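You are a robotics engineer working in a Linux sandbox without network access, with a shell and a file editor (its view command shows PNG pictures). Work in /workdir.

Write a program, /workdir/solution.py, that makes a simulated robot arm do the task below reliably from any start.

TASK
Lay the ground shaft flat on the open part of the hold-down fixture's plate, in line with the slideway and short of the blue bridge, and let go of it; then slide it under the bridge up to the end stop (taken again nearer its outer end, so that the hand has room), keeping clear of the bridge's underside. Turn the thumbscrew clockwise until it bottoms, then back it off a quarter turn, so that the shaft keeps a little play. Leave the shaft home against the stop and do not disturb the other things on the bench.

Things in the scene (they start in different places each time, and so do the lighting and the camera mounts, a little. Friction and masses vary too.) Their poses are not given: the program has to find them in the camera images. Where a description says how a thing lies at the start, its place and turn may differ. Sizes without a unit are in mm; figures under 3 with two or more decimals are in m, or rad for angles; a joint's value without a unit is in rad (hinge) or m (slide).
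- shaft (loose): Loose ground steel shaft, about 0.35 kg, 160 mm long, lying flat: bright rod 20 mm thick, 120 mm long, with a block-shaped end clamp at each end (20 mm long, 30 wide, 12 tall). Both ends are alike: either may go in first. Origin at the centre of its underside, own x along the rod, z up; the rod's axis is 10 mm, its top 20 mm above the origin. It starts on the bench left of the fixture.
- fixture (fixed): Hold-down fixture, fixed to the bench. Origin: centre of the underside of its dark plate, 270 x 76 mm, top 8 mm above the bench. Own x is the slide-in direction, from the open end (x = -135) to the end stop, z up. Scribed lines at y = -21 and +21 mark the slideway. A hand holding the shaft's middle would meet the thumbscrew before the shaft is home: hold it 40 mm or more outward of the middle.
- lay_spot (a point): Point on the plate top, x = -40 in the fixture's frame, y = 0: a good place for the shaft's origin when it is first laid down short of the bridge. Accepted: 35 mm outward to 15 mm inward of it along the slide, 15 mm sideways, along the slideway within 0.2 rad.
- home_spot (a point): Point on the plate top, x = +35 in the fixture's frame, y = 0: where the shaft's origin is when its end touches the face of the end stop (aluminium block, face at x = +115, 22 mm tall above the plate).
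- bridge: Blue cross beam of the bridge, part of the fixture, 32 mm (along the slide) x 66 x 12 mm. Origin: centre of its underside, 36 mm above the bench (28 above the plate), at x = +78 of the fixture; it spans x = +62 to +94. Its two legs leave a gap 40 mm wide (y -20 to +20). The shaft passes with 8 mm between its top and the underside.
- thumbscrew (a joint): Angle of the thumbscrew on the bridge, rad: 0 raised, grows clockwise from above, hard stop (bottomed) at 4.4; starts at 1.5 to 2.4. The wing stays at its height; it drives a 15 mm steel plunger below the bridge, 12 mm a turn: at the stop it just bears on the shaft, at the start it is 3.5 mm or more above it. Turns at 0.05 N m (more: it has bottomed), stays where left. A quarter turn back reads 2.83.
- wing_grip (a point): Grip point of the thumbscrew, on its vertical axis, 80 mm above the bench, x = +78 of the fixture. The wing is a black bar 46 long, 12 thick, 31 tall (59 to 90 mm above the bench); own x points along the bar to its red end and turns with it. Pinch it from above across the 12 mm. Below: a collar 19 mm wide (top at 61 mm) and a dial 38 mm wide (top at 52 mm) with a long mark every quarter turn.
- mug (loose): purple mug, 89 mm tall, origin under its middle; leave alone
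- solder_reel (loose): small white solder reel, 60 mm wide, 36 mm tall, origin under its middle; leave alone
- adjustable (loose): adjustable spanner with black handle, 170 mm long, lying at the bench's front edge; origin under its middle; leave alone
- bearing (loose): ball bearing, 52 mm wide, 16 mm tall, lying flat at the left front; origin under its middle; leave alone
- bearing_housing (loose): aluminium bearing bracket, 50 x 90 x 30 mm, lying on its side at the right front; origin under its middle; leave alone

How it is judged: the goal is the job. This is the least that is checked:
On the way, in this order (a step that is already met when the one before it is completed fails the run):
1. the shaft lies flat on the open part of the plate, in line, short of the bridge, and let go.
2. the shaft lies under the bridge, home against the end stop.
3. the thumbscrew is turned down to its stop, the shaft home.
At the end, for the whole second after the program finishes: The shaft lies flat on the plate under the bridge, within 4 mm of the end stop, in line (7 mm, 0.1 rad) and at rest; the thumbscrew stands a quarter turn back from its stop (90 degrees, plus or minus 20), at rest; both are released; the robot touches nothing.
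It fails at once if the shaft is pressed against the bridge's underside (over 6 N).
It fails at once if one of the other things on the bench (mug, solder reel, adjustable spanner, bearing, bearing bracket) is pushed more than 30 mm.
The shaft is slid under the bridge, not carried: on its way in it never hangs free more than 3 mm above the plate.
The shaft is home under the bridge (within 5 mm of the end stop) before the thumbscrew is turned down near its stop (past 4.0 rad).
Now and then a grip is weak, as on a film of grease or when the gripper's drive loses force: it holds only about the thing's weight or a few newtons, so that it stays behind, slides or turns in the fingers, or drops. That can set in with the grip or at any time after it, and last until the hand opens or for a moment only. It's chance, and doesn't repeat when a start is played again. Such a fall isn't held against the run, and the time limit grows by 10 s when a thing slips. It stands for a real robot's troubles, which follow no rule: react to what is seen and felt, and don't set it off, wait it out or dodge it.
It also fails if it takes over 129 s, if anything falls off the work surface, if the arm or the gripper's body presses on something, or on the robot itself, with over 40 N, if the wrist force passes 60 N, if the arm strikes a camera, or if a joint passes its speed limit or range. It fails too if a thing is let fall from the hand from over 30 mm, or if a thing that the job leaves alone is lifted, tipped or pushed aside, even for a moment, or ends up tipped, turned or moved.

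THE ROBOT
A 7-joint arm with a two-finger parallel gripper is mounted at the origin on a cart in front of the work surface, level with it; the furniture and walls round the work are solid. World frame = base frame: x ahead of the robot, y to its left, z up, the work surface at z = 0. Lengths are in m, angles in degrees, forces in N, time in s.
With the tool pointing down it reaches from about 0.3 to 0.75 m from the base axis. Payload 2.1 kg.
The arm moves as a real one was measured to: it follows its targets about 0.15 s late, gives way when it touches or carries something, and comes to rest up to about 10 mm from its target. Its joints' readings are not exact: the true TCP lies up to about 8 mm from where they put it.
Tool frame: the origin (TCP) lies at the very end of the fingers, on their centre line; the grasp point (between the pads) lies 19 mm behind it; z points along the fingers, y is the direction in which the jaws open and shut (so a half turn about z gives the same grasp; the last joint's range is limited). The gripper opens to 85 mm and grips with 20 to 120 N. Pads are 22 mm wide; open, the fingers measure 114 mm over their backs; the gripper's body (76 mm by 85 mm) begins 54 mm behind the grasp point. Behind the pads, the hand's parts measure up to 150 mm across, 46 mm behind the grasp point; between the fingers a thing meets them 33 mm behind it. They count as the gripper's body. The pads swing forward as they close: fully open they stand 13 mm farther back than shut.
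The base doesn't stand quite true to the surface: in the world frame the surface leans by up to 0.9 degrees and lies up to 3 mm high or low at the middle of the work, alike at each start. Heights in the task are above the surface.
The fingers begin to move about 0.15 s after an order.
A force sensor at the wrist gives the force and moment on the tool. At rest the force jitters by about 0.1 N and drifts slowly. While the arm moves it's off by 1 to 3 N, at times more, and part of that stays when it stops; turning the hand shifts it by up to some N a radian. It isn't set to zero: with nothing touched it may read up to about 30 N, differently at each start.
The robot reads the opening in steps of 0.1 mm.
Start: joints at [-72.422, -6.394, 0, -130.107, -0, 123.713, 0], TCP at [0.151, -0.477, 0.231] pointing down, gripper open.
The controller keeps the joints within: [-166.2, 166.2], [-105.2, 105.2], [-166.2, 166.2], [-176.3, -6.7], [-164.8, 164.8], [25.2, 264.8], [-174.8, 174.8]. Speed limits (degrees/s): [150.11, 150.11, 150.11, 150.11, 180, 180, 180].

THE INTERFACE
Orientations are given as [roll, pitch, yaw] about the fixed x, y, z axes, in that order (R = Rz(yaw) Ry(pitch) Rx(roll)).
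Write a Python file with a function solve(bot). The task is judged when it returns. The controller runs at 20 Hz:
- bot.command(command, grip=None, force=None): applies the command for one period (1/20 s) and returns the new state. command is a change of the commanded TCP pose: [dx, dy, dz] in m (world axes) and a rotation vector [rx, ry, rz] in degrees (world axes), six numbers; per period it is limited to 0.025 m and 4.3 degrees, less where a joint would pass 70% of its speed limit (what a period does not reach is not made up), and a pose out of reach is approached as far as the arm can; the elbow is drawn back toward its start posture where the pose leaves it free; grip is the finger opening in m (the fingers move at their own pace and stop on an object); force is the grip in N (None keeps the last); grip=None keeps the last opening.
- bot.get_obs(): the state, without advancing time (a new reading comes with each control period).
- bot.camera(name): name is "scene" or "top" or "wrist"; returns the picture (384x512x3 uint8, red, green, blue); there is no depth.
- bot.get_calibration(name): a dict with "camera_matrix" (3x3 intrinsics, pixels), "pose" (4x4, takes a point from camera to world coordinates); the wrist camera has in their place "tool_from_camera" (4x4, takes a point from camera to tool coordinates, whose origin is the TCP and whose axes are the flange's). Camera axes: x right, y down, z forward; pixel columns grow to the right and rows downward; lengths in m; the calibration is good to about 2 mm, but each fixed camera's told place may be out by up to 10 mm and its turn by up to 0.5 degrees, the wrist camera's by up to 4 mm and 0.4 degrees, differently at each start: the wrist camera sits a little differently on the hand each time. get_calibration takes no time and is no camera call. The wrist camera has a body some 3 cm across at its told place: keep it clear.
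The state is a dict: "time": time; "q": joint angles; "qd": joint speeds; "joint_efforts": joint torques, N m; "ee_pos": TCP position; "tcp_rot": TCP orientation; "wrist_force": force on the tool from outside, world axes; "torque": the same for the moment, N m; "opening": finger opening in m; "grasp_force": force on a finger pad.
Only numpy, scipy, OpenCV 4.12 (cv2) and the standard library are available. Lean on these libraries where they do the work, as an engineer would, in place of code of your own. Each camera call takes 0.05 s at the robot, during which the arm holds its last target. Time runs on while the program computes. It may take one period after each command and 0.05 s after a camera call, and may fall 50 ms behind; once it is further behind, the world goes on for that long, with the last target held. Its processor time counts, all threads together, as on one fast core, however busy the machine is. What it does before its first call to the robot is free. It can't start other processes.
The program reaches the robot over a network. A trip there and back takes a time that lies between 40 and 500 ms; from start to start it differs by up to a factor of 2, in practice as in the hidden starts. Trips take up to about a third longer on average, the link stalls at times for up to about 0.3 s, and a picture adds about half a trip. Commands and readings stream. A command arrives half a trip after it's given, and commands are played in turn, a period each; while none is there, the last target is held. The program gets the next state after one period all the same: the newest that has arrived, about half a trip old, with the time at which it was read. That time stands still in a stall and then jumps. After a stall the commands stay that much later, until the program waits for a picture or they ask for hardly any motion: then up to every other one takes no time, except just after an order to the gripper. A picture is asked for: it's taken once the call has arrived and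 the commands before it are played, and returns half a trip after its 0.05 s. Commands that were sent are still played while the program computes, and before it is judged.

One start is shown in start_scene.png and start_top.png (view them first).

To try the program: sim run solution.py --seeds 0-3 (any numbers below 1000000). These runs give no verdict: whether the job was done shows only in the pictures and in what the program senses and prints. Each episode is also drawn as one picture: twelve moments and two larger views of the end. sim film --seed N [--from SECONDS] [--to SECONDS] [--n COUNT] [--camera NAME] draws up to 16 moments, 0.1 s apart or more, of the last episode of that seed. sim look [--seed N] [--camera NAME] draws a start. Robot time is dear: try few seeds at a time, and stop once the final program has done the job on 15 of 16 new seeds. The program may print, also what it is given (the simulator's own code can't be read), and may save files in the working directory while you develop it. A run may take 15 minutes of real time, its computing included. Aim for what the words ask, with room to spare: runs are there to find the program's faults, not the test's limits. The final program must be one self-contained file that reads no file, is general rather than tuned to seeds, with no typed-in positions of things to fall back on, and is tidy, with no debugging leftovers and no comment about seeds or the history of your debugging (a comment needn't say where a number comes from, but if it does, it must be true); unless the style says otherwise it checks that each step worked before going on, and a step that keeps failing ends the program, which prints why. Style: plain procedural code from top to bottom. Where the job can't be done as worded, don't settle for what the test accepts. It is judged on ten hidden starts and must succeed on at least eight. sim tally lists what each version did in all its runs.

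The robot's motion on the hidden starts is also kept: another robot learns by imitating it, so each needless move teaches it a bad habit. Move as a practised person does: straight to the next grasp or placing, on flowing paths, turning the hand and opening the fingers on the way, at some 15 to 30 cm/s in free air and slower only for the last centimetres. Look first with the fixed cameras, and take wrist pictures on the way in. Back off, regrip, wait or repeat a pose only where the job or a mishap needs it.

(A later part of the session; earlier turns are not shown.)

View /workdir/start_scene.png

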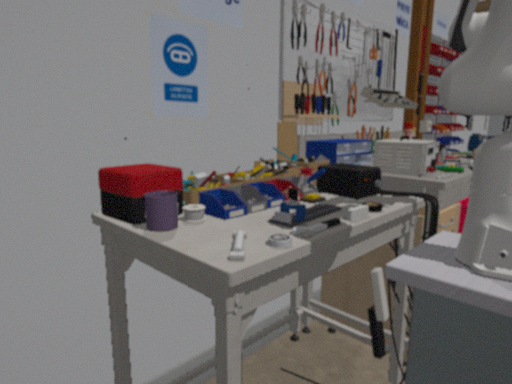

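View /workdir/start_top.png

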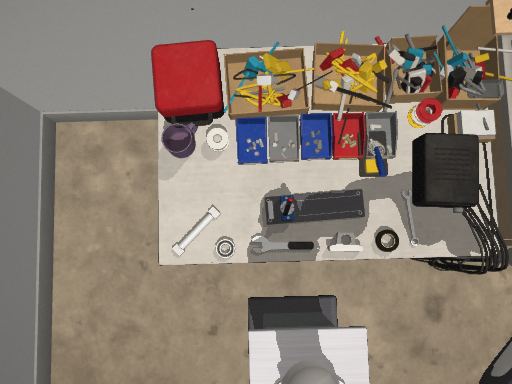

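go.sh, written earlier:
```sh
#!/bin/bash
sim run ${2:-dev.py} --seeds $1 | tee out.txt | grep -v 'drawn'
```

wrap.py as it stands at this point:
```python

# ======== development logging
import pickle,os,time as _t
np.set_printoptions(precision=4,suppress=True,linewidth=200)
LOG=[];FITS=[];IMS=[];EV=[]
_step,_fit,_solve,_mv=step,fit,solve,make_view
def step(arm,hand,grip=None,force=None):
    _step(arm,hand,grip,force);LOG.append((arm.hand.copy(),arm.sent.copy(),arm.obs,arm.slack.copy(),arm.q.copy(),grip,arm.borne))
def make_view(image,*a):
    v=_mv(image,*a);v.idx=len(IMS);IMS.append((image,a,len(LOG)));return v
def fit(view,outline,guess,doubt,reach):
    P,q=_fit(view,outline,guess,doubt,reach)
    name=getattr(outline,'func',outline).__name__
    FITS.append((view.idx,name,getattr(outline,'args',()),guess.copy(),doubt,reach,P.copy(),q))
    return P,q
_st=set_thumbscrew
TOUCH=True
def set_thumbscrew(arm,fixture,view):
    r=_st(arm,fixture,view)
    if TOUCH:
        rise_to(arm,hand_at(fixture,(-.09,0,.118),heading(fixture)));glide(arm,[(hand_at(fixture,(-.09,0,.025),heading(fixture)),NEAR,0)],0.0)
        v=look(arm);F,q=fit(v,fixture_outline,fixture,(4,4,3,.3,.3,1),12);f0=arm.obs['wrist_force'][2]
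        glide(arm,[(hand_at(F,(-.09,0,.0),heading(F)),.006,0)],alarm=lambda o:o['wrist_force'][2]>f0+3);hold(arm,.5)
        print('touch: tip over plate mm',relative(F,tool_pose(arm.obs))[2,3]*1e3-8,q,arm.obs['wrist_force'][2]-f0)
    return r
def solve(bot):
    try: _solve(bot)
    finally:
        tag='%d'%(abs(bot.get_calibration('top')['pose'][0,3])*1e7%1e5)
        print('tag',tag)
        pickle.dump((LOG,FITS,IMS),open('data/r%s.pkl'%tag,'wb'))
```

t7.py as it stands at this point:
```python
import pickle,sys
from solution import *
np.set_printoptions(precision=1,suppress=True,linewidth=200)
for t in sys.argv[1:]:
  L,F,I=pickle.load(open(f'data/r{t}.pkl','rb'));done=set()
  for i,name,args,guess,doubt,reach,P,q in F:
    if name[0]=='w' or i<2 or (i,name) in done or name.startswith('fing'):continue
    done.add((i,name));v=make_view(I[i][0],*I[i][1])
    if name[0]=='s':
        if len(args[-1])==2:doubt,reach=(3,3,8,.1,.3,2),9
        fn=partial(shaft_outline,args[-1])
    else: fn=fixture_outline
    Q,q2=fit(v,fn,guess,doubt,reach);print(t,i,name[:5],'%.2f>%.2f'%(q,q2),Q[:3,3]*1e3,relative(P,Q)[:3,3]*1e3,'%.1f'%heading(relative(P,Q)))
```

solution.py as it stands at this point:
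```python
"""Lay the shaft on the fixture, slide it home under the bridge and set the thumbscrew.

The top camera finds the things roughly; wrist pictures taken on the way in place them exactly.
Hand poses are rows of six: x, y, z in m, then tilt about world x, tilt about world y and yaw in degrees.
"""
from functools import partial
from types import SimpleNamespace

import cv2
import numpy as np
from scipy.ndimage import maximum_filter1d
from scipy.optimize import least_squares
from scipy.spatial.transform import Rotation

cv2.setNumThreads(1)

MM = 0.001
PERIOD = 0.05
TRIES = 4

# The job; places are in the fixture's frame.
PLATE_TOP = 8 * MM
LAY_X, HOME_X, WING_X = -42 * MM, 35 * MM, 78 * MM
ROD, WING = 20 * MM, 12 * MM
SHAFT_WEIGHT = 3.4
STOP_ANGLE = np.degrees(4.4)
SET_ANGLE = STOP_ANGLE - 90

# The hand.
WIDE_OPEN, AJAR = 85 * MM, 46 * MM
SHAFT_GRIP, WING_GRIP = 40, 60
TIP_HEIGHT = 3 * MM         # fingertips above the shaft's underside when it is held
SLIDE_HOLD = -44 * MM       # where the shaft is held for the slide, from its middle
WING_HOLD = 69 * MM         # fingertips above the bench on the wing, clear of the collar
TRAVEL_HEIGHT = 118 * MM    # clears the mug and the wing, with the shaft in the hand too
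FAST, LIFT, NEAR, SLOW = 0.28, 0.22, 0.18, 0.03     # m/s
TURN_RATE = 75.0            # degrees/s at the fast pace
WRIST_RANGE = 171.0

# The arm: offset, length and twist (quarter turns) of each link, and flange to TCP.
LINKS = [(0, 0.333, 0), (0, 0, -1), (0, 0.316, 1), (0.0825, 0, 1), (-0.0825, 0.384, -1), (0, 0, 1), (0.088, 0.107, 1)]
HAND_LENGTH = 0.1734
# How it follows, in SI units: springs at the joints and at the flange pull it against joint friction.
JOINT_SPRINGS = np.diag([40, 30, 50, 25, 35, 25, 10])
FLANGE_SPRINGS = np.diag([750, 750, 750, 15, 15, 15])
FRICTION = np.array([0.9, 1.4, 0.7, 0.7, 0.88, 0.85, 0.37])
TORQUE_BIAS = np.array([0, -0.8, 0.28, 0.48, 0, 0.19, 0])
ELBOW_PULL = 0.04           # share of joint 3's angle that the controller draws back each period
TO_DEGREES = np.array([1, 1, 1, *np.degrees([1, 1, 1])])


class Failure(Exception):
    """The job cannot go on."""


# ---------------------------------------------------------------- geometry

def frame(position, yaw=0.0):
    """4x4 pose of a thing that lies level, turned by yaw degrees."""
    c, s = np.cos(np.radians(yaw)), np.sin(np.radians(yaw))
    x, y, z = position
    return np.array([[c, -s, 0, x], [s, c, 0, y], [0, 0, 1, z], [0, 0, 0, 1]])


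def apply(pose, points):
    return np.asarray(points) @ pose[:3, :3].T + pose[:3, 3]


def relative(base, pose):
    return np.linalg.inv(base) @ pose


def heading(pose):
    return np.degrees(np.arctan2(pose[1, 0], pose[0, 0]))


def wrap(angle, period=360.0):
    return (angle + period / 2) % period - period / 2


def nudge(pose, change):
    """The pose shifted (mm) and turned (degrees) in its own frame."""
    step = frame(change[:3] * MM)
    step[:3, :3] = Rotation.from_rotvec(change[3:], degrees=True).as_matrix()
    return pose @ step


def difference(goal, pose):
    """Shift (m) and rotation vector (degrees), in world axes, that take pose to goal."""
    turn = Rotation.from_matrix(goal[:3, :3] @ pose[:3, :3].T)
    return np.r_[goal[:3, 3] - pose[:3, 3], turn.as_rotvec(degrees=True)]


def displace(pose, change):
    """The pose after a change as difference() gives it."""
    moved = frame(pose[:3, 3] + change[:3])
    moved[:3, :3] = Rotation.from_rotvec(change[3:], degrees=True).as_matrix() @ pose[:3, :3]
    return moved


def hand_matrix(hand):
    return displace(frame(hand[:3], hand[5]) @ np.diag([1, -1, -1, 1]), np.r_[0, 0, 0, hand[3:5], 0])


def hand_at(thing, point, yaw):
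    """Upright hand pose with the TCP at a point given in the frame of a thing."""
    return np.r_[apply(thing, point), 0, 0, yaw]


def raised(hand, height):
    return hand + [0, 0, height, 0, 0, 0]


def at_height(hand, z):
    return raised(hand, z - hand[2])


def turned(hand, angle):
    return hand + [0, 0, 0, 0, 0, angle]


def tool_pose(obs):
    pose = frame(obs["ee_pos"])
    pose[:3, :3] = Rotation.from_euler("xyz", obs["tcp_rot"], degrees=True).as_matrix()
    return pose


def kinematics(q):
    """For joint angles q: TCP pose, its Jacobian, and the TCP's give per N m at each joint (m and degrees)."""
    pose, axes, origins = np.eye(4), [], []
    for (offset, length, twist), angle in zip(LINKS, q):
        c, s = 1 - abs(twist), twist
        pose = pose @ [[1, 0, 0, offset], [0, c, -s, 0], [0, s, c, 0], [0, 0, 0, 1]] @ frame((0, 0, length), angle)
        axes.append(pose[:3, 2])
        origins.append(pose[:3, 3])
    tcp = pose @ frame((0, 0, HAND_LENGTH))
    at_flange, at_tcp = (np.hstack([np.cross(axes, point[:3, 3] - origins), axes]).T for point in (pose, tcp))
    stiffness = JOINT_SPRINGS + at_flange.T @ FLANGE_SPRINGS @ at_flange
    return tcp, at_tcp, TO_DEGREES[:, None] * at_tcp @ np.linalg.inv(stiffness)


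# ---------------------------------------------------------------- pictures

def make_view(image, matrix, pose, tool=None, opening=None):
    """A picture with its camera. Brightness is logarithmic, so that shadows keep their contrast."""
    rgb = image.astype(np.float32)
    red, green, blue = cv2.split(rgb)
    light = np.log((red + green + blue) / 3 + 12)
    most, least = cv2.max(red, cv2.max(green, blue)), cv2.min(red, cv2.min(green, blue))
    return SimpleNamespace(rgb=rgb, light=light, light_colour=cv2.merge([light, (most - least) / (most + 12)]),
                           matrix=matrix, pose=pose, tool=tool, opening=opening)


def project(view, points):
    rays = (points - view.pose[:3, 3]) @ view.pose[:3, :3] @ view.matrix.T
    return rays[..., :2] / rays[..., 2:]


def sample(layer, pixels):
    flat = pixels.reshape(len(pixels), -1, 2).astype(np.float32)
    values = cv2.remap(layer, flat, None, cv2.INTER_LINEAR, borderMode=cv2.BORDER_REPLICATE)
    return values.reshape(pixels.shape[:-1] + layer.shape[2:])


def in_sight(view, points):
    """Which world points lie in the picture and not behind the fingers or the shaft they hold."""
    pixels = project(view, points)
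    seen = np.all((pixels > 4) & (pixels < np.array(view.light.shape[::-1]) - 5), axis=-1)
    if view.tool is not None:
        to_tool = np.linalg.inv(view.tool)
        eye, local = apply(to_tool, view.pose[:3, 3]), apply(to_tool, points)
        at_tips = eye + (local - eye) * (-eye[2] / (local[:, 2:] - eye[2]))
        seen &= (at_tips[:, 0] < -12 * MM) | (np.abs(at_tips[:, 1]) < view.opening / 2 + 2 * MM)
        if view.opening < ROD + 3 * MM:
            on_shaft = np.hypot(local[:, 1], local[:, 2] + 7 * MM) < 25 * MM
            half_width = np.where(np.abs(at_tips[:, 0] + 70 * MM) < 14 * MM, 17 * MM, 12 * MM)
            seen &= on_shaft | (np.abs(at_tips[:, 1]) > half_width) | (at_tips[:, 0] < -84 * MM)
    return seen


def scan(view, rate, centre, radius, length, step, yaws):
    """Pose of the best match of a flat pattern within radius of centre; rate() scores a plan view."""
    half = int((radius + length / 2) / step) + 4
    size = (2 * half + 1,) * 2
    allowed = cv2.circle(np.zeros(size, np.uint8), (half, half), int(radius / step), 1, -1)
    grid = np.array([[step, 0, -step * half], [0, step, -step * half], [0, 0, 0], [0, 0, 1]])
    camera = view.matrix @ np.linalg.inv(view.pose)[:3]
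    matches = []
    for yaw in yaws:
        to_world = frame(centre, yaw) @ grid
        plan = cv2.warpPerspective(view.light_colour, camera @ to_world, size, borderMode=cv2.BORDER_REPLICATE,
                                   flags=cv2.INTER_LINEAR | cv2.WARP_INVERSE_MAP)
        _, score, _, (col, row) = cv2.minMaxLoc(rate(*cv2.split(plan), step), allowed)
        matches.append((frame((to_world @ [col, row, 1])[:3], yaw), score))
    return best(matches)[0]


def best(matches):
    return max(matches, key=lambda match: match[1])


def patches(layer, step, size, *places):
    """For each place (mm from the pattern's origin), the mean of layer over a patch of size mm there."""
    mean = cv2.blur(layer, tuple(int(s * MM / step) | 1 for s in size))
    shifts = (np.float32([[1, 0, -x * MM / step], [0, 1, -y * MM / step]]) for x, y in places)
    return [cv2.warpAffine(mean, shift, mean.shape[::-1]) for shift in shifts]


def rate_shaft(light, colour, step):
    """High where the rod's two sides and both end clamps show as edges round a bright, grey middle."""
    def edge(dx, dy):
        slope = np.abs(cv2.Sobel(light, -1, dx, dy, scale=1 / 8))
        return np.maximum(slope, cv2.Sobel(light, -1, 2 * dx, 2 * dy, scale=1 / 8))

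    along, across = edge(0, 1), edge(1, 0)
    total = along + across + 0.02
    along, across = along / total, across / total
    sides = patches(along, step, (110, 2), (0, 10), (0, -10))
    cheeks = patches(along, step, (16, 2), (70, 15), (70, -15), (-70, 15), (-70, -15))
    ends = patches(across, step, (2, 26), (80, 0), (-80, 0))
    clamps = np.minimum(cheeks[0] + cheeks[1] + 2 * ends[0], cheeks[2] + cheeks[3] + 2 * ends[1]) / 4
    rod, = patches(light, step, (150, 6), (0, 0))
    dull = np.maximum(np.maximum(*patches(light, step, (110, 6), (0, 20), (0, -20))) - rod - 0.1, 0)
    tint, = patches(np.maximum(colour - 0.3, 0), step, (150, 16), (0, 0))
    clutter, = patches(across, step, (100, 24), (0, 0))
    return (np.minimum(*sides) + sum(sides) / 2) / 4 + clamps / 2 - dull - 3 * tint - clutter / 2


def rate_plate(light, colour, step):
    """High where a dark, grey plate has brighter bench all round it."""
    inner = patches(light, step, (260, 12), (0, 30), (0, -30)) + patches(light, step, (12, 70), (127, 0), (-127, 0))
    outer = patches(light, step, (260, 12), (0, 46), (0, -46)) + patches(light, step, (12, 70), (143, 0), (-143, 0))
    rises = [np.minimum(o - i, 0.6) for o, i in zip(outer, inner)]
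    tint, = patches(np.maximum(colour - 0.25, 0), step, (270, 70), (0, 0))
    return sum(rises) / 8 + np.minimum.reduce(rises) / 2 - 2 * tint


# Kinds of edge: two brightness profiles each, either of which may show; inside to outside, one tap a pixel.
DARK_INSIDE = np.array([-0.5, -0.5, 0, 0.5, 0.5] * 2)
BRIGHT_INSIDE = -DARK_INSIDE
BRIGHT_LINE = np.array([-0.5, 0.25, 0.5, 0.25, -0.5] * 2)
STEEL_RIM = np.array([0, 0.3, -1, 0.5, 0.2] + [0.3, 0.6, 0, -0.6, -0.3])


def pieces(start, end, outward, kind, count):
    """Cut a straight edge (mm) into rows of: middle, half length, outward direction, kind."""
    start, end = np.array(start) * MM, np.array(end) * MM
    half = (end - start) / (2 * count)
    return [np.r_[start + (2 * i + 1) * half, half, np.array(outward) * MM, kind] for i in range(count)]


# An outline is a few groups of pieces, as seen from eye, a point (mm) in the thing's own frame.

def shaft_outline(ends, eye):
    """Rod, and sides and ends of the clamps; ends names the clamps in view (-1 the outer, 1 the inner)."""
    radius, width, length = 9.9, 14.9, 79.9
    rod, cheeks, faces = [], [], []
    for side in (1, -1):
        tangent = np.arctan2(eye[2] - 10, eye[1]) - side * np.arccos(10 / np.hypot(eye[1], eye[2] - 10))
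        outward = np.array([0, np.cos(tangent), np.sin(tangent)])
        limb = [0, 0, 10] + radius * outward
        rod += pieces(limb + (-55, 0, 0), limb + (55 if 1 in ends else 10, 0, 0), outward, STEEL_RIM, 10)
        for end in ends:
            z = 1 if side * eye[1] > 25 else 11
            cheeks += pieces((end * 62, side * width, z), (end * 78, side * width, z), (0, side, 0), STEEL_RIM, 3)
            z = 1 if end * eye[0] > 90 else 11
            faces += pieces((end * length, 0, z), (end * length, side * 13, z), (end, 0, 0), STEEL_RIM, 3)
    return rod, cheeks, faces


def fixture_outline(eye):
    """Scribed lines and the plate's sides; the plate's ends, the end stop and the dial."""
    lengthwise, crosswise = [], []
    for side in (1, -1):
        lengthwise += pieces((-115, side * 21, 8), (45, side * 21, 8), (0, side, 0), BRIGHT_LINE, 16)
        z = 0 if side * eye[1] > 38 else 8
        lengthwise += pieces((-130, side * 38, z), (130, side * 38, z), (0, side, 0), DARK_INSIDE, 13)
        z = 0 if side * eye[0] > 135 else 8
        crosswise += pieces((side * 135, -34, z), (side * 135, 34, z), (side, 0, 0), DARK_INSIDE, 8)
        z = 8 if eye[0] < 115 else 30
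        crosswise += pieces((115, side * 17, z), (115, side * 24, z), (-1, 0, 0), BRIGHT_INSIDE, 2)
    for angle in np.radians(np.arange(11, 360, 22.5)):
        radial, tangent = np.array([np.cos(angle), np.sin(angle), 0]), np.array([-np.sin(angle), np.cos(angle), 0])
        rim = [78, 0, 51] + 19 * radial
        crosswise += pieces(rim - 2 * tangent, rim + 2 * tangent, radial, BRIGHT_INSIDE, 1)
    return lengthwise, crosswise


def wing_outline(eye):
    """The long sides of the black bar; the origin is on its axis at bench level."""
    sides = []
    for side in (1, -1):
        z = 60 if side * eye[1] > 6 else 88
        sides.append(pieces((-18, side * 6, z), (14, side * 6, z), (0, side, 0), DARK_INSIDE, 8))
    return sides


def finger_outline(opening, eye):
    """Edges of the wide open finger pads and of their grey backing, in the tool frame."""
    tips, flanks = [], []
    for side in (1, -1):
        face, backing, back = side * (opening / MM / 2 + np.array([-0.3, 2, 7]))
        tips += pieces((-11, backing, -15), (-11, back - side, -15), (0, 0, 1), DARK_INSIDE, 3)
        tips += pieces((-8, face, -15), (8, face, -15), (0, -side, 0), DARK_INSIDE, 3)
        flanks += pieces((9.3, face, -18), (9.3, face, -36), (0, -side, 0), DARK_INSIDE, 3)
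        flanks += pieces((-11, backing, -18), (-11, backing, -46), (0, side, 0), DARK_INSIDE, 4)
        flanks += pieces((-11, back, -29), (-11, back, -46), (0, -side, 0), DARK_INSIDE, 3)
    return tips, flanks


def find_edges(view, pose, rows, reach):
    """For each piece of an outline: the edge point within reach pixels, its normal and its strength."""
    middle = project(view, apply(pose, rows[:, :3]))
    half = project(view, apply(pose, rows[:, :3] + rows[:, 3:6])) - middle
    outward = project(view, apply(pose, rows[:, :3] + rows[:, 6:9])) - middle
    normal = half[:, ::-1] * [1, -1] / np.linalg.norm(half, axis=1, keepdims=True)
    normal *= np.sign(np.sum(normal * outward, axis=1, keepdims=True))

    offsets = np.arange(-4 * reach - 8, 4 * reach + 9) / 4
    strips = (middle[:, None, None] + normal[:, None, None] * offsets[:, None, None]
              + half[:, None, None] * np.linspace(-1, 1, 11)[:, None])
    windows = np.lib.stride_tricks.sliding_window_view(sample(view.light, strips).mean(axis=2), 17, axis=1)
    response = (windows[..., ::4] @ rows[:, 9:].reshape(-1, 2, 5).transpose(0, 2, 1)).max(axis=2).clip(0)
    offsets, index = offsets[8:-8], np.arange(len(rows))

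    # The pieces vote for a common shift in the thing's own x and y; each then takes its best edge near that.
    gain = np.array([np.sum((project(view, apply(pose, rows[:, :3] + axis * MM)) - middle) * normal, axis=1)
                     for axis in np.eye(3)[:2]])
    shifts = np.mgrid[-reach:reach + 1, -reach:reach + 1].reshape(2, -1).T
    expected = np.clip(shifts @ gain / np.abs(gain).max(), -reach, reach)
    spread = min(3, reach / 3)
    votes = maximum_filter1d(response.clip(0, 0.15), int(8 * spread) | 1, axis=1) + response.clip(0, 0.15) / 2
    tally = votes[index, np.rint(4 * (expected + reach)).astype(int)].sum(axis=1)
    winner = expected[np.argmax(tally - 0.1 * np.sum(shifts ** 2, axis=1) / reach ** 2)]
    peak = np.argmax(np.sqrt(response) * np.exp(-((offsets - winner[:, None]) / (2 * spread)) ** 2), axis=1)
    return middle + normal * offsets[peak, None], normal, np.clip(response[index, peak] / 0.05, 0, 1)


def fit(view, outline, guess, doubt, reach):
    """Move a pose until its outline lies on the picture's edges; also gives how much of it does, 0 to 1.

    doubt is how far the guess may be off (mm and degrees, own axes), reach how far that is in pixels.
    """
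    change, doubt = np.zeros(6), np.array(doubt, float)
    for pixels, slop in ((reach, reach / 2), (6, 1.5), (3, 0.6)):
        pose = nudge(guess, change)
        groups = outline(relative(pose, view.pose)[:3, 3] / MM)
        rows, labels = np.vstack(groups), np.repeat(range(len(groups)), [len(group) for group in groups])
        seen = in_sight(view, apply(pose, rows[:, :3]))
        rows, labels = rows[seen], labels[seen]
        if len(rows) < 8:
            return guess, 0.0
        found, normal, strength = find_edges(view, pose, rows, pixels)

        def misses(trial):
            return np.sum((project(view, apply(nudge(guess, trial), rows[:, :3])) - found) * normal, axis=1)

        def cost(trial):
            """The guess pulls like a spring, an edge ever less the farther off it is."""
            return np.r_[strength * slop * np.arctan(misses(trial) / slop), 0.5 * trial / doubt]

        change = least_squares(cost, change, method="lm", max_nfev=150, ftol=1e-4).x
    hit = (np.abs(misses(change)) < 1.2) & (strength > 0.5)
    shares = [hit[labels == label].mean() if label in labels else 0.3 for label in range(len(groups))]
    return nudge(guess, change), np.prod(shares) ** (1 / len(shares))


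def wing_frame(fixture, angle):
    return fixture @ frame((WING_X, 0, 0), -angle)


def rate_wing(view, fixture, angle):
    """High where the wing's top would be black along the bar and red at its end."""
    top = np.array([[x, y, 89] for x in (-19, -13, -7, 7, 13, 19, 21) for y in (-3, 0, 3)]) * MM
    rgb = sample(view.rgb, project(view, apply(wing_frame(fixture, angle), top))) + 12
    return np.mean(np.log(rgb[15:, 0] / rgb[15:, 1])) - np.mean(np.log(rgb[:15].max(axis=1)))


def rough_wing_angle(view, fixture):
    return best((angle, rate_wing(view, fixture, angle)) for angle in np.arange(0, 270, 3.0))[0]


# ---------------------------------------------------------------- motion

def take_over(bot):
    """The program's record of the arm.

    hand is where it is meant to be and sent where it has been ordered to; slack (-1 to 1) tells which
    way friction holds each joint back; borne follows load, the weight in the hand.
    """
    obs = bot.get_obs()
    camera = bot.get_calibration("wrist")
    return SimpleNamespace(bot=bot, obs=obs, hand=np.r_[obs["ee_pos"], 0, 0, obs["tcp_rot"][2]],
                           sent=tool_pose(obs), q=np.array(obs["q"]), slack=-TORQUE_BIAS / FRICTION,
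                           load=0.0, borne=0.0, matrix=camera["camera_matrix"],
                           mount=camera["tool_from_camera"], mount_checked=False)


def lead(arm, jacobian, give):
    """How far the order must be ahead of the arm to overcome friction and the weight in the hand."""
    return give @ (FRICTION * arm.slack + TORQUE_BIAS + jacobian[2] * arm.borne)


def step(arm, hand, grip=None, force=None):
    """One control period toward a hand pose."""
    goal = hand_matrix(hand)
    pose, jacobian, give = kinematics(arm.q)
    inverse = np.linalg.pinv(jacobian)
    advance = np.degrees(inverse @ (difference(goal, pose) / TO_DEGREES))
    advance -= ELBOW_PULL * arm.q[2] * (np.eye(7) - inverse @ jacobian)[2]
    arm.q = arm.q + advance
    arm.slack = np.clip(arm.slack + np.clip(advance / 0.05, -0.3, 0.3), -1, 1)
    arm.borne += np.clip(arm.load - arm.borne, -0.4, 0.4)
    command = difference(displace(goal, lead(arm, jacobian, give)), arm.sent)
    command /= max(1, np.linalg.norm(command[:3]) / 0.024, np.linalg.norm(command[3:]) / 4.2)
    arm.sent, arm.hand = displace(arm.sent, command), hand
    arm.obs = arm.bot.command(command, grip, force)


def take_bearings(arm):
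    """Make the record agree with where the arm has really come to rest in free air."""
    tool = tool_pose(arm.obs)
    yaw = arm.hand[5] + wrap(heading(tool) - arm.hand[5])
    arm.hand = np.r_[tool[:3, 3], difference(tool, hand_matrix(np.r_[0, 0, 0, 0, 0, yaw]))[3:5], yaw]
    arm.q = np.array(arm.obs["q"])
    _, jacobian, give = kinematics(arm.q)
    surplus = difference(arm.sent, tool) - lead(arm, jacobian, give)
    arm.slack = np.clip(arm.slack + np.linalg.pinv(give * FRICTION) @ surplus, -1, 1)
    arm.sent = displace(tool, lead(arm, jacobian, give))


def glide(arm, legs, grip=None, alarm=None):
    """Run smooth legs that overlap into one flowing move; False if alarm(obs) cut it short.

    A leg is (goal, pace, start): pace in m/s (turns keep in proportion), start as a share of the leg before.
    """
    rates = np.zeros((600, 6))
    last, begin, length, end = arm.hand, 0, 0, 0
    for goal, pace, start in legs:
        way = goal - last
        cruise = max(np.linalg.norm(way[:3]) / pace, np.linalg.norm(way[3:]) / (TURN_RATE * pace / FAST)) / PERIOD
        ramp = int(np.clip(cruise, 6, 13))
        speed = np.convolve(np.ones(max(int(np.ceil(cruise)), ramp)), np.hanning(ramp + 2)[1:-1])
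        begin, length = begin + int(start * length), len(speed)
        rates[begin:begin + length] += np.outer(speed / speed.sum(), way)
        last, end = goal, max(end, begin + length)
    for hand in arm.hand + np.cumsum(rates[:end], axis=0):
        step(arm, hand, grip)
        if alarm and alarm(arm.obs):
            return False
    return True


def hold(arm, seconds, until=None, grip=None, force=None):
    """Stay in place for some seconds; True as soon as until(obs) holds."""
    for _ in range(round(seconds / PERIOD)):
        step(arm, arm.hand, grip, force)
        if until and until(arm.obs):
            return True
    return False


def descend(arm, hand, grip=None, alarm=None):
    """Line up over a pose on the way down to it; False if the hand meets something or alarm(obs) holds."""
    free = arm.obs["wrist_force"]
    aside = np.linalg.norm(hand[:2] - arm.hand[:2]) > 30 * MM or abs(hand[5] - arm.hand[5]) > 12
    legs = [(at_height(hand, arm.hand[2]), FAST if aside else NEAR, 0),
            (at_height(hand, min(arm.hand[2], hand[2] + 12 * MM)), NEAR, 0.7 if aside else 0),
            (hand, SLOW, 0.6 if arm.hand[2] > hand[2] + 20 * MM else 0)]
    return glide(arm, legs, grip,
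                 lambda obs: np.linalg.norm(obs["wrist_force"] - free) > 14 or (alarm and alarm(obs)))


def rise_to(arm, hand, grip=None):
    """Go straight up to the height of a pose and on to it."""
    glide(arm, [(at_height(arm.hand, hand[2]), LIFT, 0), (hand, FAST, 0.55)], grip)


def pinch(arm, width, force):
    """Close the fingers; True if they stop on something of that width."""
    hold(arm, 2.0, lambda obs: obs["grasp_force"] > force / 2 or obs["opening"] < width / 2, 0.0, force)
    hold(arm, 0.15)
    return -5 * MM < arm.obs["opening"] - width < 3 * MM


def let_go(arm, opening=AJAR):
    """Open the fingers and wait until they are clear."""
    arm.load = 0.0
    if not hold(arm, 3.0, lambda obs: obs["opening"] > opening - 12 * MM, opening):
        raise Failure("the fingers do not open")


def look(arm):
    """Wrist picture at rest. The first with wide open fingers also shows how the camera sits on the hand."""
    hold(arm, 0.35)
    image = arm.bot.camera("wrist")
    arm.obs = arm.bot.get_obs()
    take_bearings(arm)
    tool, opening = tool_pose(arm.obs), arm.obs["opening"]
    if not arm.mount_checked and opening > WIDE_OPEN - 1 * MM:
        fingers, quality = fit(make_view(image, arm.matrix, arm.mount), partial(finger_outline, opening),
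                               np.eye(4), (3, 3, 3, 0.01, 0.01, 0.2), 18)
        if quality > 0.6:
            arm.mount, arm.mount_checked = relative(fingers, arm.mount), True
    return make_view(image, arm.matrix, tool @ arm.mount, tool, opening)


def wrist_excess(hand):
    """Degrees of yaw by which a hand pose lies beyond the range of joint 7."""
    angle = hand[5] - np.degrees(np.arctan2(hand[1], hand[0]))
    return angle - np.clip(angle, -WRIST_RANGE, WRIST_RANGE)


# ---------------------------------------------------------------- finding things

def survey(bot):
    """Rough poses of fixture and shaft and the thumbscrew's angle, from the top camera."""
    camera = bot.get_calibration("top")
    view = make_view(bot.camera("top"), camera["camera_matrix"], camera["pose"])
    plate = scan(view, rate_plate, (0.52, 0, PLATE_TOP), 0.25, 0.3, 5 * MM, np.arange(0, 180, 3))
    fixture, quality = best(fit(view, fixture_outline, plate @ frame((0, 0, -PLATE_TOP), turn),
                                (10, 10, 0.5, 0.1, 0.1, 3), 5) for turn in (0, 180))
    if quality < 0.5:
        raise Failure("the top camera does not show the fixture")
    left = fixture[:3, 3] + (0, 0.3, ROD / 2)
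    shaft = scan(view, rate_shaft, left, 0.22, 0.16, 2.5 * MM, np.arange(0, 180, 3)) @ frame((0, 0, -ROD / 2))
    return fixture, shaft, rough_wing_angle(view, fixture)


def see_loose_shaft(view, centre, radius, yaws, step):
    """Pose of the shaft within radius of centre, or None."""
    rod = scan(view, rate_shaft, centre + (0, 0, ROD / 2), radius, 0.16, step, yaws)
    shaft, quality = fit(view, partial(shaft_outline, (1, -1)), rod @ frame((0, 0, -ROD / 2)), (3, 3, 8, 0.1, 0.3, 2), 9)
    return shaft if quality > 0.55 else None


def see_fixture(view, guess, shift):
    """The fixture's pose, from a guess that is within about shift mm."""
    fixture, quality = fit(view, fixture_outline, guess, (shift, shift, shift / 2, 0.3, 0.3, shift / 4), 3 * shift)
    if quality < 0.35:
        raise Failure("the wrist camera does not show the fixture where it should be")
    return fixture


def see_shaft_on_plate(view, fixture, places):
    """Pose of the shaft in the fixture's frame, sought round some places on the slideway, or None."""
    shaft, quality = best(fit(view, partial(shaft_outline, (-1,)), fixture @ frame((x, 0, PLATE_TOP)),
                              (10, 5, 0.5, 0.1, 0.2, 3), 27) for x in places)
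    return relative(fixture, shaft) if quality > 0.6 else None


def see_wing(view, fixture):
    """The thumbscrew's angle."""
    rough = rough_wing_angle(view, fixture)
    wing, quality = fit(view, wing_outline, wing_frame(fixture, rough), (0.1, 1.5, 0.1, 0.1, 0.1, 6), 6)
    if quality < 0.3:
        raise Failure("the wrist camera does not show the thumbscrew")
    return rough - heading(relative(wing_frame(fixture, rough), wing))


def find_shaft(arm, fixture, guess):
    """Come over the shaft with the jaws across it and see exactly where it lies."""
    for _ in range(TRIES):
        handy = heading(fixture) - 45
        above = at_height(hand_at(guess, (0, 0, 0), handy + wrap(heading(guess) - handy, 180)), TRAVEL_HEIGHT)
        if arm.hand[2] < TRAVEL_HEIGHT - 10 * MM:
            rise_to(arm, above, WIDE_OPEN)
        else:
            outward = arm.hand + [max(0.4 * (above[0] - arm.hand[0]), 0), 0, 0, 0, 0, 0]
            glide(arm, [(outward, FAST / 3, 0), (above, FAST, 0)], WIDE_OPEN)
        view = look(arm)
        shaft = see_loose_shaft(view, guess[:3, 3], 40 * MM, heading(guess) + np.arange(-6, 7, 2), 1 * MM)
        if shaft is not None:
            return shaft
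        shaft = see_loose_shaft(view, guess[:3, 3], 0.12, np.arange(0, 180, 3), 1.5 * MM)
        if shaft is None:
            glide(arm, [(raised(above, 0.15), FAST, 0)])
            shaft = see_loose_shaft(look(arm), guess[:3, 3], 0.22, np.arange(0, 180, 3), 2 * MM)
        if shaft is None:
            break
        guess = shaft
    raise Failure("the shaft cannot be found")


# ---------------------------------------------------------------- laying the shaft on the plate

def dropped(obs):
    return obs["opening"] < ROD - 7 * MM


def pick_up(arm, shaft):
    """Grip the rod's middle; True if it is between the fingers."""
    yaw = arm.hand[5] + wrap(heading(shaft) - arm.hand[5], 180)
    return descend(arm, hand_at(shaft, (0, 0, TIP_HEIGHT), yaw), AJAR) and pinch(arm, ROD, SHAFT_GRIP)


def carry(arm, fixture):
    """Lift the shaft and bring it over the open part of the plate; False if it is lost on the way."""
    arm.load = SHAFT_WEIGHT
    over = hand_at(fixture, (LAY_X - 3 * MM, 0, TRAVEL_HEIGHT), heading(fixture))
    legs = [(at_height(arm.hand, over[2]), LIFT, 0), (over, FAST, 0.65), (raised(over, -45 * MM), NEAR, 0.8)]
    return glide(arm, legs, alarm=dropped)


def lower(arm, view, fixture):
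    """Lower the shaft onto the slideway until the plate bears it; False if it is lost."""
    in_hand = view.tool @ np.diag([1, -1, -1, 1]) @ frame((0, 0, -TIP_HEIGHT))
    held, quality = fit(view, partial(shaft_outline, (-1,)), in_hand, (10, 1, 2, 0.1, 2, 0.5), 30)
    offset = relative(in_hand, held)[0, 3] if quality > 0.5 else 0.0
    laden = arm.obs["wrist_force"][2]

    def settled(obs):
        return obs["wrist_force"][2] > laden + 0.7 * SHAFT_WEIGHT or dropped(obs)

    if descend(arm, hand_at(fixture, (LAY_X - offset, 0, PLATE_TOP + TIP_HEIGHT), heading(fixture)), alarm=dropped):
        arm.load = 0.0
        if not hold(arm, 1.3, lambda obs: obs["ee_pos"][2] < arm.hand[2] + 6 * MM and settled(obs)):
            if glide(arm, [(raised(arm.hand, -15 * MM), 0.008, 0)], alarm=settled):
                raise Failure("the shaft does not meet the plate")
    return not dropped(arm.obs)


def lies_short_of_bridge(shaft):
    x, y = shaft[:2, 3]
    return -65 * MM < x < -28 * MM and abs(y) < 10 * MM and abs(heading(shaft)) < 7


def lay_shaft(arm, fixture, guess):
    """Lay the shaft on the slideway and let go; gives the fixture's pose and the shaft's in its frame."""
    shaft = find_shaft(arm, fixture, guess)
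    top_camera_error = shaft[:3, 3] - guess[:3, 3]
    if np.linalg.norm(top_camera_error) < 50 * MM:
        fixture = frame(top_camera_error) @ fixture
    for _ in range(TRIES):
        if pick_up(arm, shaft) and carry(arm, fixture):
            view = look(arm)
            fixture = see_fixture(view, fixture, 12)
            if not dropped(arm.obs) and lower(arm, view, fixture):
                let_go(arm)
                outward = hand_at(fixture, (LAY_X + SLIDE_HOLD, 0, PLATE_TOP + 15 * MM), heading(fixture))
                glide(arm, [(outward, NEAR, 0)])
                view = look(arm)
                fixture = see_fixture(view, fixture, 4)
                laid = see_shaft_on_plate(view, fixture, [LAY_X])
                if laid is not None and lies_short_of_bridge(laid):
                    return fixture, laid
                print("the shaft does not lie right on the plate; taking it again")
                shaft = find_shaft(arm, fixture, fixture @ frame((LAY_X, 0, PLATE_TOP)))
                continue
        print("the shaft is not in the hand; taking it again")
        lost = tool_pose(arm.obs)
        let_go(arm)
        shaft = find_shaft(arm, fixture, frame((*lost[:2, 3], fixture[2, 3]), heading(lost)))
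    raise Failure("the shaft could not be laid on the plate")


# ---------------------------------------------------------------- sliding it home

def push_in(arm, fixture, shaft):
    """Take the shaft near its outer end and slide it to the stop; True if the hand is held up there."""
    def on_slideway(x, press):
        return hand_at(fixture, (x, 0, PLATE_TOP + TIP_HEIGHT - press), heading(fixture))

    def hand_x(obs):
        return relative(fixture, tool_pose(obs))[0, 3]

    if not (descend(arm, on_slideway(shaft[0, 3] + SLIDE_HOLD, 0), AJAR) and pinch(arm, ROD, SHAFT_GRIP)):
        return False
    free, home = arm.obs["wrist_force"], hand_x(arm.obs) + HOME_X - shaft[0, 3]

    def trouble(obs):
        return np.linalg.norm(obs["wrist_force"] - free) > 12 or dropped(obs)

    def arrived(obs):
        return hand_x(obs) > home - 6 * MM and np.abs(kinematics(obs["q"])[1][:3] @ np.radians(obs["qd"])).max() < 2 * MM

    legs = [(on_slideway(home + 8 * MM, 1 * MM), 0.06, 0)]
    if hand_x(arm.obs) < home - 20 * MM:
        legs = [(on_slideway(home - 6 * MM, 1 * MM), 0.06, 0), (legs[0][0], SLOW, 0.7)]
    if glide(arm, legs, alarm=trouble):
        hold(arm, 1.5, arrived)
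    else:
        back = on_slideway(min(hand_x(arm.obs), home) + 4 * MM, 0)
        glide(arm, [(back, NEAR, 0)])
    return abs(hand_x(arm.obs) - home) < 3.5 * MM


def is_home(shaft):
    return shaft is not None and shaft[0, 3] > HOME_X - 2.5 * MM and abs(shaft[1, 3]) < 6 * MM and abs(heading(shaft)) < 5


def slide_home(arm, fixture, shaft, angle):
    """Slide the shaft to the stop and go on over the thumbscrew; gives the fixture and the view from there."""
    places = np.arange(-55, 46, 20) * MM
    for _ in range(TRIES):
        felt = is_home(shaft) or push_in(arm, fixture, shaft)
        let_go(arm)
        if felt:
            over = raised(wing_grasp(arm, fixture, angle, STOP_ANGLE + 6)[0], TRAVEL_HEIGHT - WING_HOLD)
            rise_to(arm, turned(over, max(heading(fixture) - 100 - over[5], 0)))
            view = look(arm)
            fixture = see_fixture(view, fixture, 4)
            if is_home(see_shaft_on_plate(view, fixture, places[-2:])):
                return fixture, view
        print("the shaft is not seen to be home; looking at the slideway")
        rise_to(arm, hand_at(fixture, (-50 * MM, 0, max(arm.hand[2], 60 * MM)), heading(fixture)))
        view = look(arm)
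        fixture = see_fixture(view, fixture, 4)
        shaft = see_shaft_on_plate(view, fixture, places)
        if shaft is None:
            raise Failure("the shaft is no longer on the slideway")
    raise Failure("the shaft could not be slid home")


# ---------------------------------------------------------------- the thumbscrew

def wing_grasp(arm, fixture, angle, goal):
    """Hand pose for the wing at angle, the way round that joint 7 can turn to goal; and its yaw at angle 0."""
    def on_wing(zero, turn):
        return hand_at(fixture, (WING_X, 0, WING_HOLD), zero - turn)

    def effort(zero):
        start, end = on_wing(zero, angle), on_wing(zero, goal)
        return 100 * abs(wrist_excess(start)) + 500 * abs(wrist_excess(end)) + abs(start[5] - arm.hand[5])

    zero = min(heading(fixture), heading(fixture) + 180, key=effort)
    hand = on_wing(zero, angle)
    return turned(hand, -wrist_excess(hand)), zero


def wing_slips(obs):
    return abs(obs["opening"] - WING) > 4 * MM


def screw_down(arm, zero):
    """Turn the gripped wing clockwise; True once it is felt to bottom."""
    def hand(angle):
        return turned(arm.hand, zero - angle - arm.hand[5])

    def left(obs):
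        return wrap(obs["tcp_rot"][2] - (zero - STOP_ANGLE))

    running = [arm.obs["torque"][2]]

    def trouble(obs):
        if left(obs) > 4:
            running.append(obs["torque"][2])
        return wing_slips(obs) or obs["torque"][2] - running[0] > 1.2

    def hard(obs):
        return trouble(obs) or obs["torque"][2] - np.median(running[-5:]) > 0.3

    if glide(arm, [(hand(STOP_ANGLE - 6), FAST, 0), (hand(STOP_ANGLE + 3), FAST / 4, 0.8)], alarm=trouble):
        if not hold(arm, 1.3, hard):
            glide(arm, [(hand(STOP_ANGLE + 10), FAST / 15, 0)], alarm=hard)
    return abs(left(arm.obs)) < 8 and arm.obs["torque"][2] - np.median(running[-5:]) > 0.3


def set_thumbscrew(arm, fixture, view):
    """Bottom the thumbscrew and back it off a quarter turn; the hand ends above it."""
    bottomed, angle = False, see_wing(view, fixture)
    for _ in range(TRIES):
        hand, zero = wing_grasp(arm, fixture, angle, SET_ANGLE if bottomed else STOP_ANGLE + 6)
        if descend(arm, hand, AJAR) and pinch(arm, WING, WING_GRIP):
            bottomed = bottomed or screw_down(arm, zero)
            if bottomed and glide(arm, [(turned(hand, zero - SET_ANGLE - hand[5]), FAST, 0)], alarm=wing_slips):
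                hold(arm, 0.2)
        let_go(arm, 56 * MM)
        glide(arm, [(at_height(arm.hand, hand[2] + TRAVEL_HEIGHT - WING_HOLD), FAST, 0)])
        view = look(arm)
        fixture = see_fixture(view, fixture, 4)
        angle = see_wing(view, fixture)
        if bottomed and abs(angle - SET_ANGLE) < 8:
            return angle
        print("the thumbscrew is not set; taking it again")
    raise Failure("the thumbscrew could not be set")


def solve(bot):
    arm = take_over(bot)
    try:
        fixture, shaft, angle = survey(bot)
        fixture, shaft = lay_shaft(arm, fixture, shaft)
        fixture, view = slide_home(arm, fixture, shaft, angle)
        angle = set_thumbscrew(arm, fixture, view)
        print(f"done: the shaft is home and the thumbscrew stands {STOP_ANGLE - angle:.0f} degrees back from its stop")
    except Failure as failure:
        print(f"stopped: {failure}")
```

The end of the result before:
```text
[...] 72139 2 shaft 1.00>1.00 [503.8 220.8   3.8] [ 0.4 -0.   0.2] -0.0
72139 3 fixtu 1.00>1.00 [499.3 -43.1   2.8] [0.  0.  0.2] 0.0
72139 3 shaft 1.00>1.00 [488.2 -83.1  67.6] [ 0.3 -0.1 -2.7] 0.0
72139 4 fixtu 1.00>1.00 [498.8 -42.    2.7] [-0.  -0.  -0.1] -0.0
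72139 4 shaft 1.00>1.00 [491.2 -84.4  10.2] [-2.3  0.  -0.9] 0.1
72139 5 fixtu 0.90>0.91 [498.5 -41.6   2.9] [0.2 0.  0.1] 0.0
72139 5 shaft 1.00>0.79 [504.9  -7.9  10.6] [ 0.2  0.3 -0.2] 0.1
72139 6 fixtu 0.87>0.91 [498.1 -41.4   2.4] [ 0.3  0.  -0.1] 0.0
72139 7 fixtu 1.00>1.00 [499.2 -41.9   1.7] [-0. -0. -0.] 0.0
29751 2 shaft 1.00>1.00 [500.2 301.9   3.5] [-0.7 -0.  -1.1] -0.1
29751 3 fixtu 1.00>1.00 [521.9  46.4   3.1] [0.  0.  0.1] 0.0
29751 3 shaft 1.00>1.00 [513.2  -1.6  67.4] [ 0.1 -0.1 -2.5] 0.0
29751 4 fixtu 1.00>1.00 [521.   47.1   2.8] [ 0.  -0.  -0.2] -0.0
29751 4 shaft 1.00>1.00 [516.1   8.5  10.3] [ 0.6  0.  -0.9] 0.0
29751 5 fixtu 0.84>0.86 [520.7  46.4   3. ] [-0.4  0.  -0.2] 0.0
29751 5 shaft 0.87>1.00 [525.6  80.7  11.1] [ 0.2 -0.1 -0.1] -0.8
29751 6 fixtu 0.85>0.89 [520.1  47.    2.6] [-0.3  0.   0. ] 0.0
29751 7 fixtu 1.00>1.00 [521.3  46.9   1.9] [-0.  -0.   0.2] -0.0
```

```bash
cd /workdir; python3 - <<'E'
s=open('solution.py').read()
def r(a,b):
    global s
    assert a in s,a
    s=s.replace(a,b)
r('''    votes = maximum_filter1d(response.clip(0, 0.15), int(8 * spread) | 1, axis=1) + response.clip(0, 0.15) / 2
''','''    votes = response.clip(0, 0.1) + 0.2 * response.clip(0, 1)
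    votes = maximum_filter1d(votes, int(8 * spread) | 1, axis=1) + votes / 2
''')
r("def shaft_outline(ends, eye)","def shaft_outline(kind, ends, eye)")
r("    radius, width, length = 9.9, 14.9, 79.9\n","    radius, width, length = np.array([10, 15, 80]) - (0.1 if kind is STEEL_RIM else 0.25)\n")
r("outward, STEEL_RIM, 10)","outward, kind, 10)");r(", STEEL_RIM, 3)",", kind, 3)")
r("partial(shaft_outline, (-1,))","partial(shaft_outline, BRIGHT_INSIDE, (-1,))")
r("partial(shaft_outline, (1, -1)), rod @ frame((0, 0, -ROD / 2)), (3","partial(shaft_outline, STEEL_RIM, (1, -1)), rod @ frame((0, 0, -ROD / 2)),\n                         (3")
open('solution.py','w').write(s)
E
sed -i 's/partial(shaft_outline,args\[-1\])/partial(shaft_outline,STEEL_RIM if len(args[-1])==2 else BRIGHT_INSIDE,args[-1])/' t7.py; python3 t7.py 42177 40873 88559 72139 29751 | grep -v "fixtu 1.00>1.00"
python3 - <<'E'
s=open('/workdir/wrap.py').read()
s=s.replace("TOUCH=True","TOUCH=False")
s=s.replace("    try: _solve(bot)","    try: _solve(Faulty(bot,FAULT) if FAULT else bot)")
s+='''
FAULT=None
class Faulty:
    """(n, delay): the n-th grip goes slack delay ticks after it has closed, until the hand is opened."""
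    def __init__(s,bot,f): s.b=bot;s.f=f;s.n=0;s.closed=False;s.t=0;s.w=None
    def __getattr__(s,k): return getattr(s.b,k)
    def command(s,c,grip=None,force=None):
        if grip is not None and (grip==0)!=s.closed:
            s.closed=grip==0;s.n+=s.closed;s.t=0
        s.t+=1
        if s.closed and s.n in s.f:
            d,kind=s.f[s.n]
            if s.t==d: print('fault',s.n,kind,len(LOG))
            if kind=='drop' and s.t>=d: grip=.024 if s.t<d+6 else 0.0
            if kind=='slide' and s.t>=d: grip=.0225
            if kind=='wing' and s.t>=d: grip=.034
        o=s.b.command(c,grip,force)
        if s.closed and s.n in s.f and s.f[s.n][1]=='slide' and s.t>=s.f[s.n][0]: o=dict(o,opening=.0195)
        return o
'''
open('/workdir/wrap.py','w').write(s)
E
mk(){ cat solution.py wrap.py > $1; echo "FAULT=$2" >> $1; }
mk devA.py "{1:(22,'drop'),3:(35,'slide'),5:(40,'wing')}"; ./go.sh 6 devA.py
mk devB.py "{1:(56,'drop')}"; ./go.sh 7 devB.py
```

```text
42177 2 shaft 1.00>1.00 [459.4 276.4   6.7] [-1.   0.2 -1.7] -0.2
42177 3 fixtu 0.79>1.00 [497.8  23.1   3.1] [ -0.7   1.  -15.3] -0.2
42177 3 shaft 1.00>1.00 [508.9 -21.7  96.6] [ 0.1 -0.1 -1.7] 0.0
40873 2 shaft 1.00>1.00 [486.5 318.    6.3] [ 0.8 -0.  -2.3] 0.0
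40873 3 fixtu 0.95>1.00 [528.3  49.9   3.1] [-0.  -0.1  0. ] -0.1
40873 3 shaft 0.79>0.79 [521.5   4.4  96. ] [-0.  -0.1 -2. ] -0.1
40873 4 shaft 1.00>1.00 [522.4   8.9  10.6] [ 0.2 -0.  -0.5] 0.0
40873 5 fixtu 0.79>0.79 [528.2  50.3   3.2] [ 0.2 -0.   0.1] -0.0
40873 5 shaft 1.00>1.00 [535.1  83.6  11.2] [ 0.  -0.1 -0.2] -0.2
40873 6 fixtu 0.83>0.91 [527.4  51.2   3.4] [-0.   0.  -0.1] 0.0
88559 2 shaft 0.45>0.94 [456.5 368.1   6.9] [-2.7  0.2  3.8] -0.2
88559 3 shaft 1.00>1.00 [518.8 -17.1  68.5] [ 0.1 -0.  -1.3] 0.0
88559 4 shaft 1.00>1.00 [514.6 -16.   11.5] [ 0.3  0.  -0.4] -0.0
88559 5 fixtu 0.74>0.79 [520.5  28.1   3. ] [-0.2  0.  -0.1] 0.0
88559 5 shaft 1.00>1.00 [525.3  62.1  11.3] [ 0.1  0.2 -0.2] 0.2
88559 6 fixtu 0.87>0.88 [520.2  27.7   2.7] [0. 0. 0.] 0.1
72139 2 shaft 1.00>1.00 [503.8 220.8   3.8] [ 0.4 -0.   0.2] -0.0
72139 3 shaft 1.00>1.00 [488.2 -83.3  68.1] [ 0.1 -0.1 -2.1] -0.1
72139 4 shaft 1.00>1.00 [491.1 -84.7  10.7] [-2.6  0.  -0.4] 0.0
72139 5 fixtu 0.90>0.91 [498.5 -41.6   2.9] [0.2 0.  0.1] 0.0
72139 5 shaft 1.00>1.00 [505.1  -8.   10.6] [ 0.1  0.1 -0.1] -0.1
72139 6 fixtu 0.87>0.87 [498.  -41.7   2.2] [ 0.   0.  -0.2] 0.0
29751 2 shaft 1.00>1.00 [500.1 302.    3.5] [-0.6 -0.  -1. ] -0.1
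29751 3 shaft 1.00>1.00 [513.2  -1.6  68.5] [ 0.1 -0.  -1.4] 0.0
29751 4 shaft 1.00>1.00 [516.1   8.3  10.6] [ 0.3 -0.  -0.6] 0.0
29751 5 fixtu 0.84>0.84 [520.7  46.6   2.9] [-0.3  0.  -0.2] 0.0
29751 5 shaft 0.87>1.00 [525.5  80.7  11.1] [ 0.1 -0.1 -0.2] -0.2
29751 6 fixtu 0.85>0.89 [520.1  46.8   2.8] [-0.5 -0.   0.2] 0.0
seed 6: ran (34.88 s, 0.82 s of it while the program computed)
  peaks (forces smoothed over 0.04 s; joint_speed as a share of its limit): {'wrist_N': 10.73, 'joint_speed': 0.54}
  printed:
    fault 1 drop 120
    the shaft is not in the hand; taking it again
    the shaft is not in the hand; taking it again
    fault 3 slide 324
    the shaft does not lie right on the plate; taking it again
    the shaft is not in the hand; taking it again
    stopped: the shaft could not be laid on the plate
    tag 89965
1 run
seed 7: ran (30.81 s, 0.92 s of it while the program computed)
  peaks (forces smoothed over 0.04 s; joint_speed as a share of its limit): {'wrist_N': 20.77, 'joint_speed': 0.24}
  printed:
    fault 1 drop 160
    the shaft is not in the hand; taking it again
    the shaft is not in the hand; taking it again
    the shaft is not in the hand; taking it again
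    the shaft is not in the hand; taking it again
    stopped: the shaft could not be laid on the plate
    tag 45259
1 run
```

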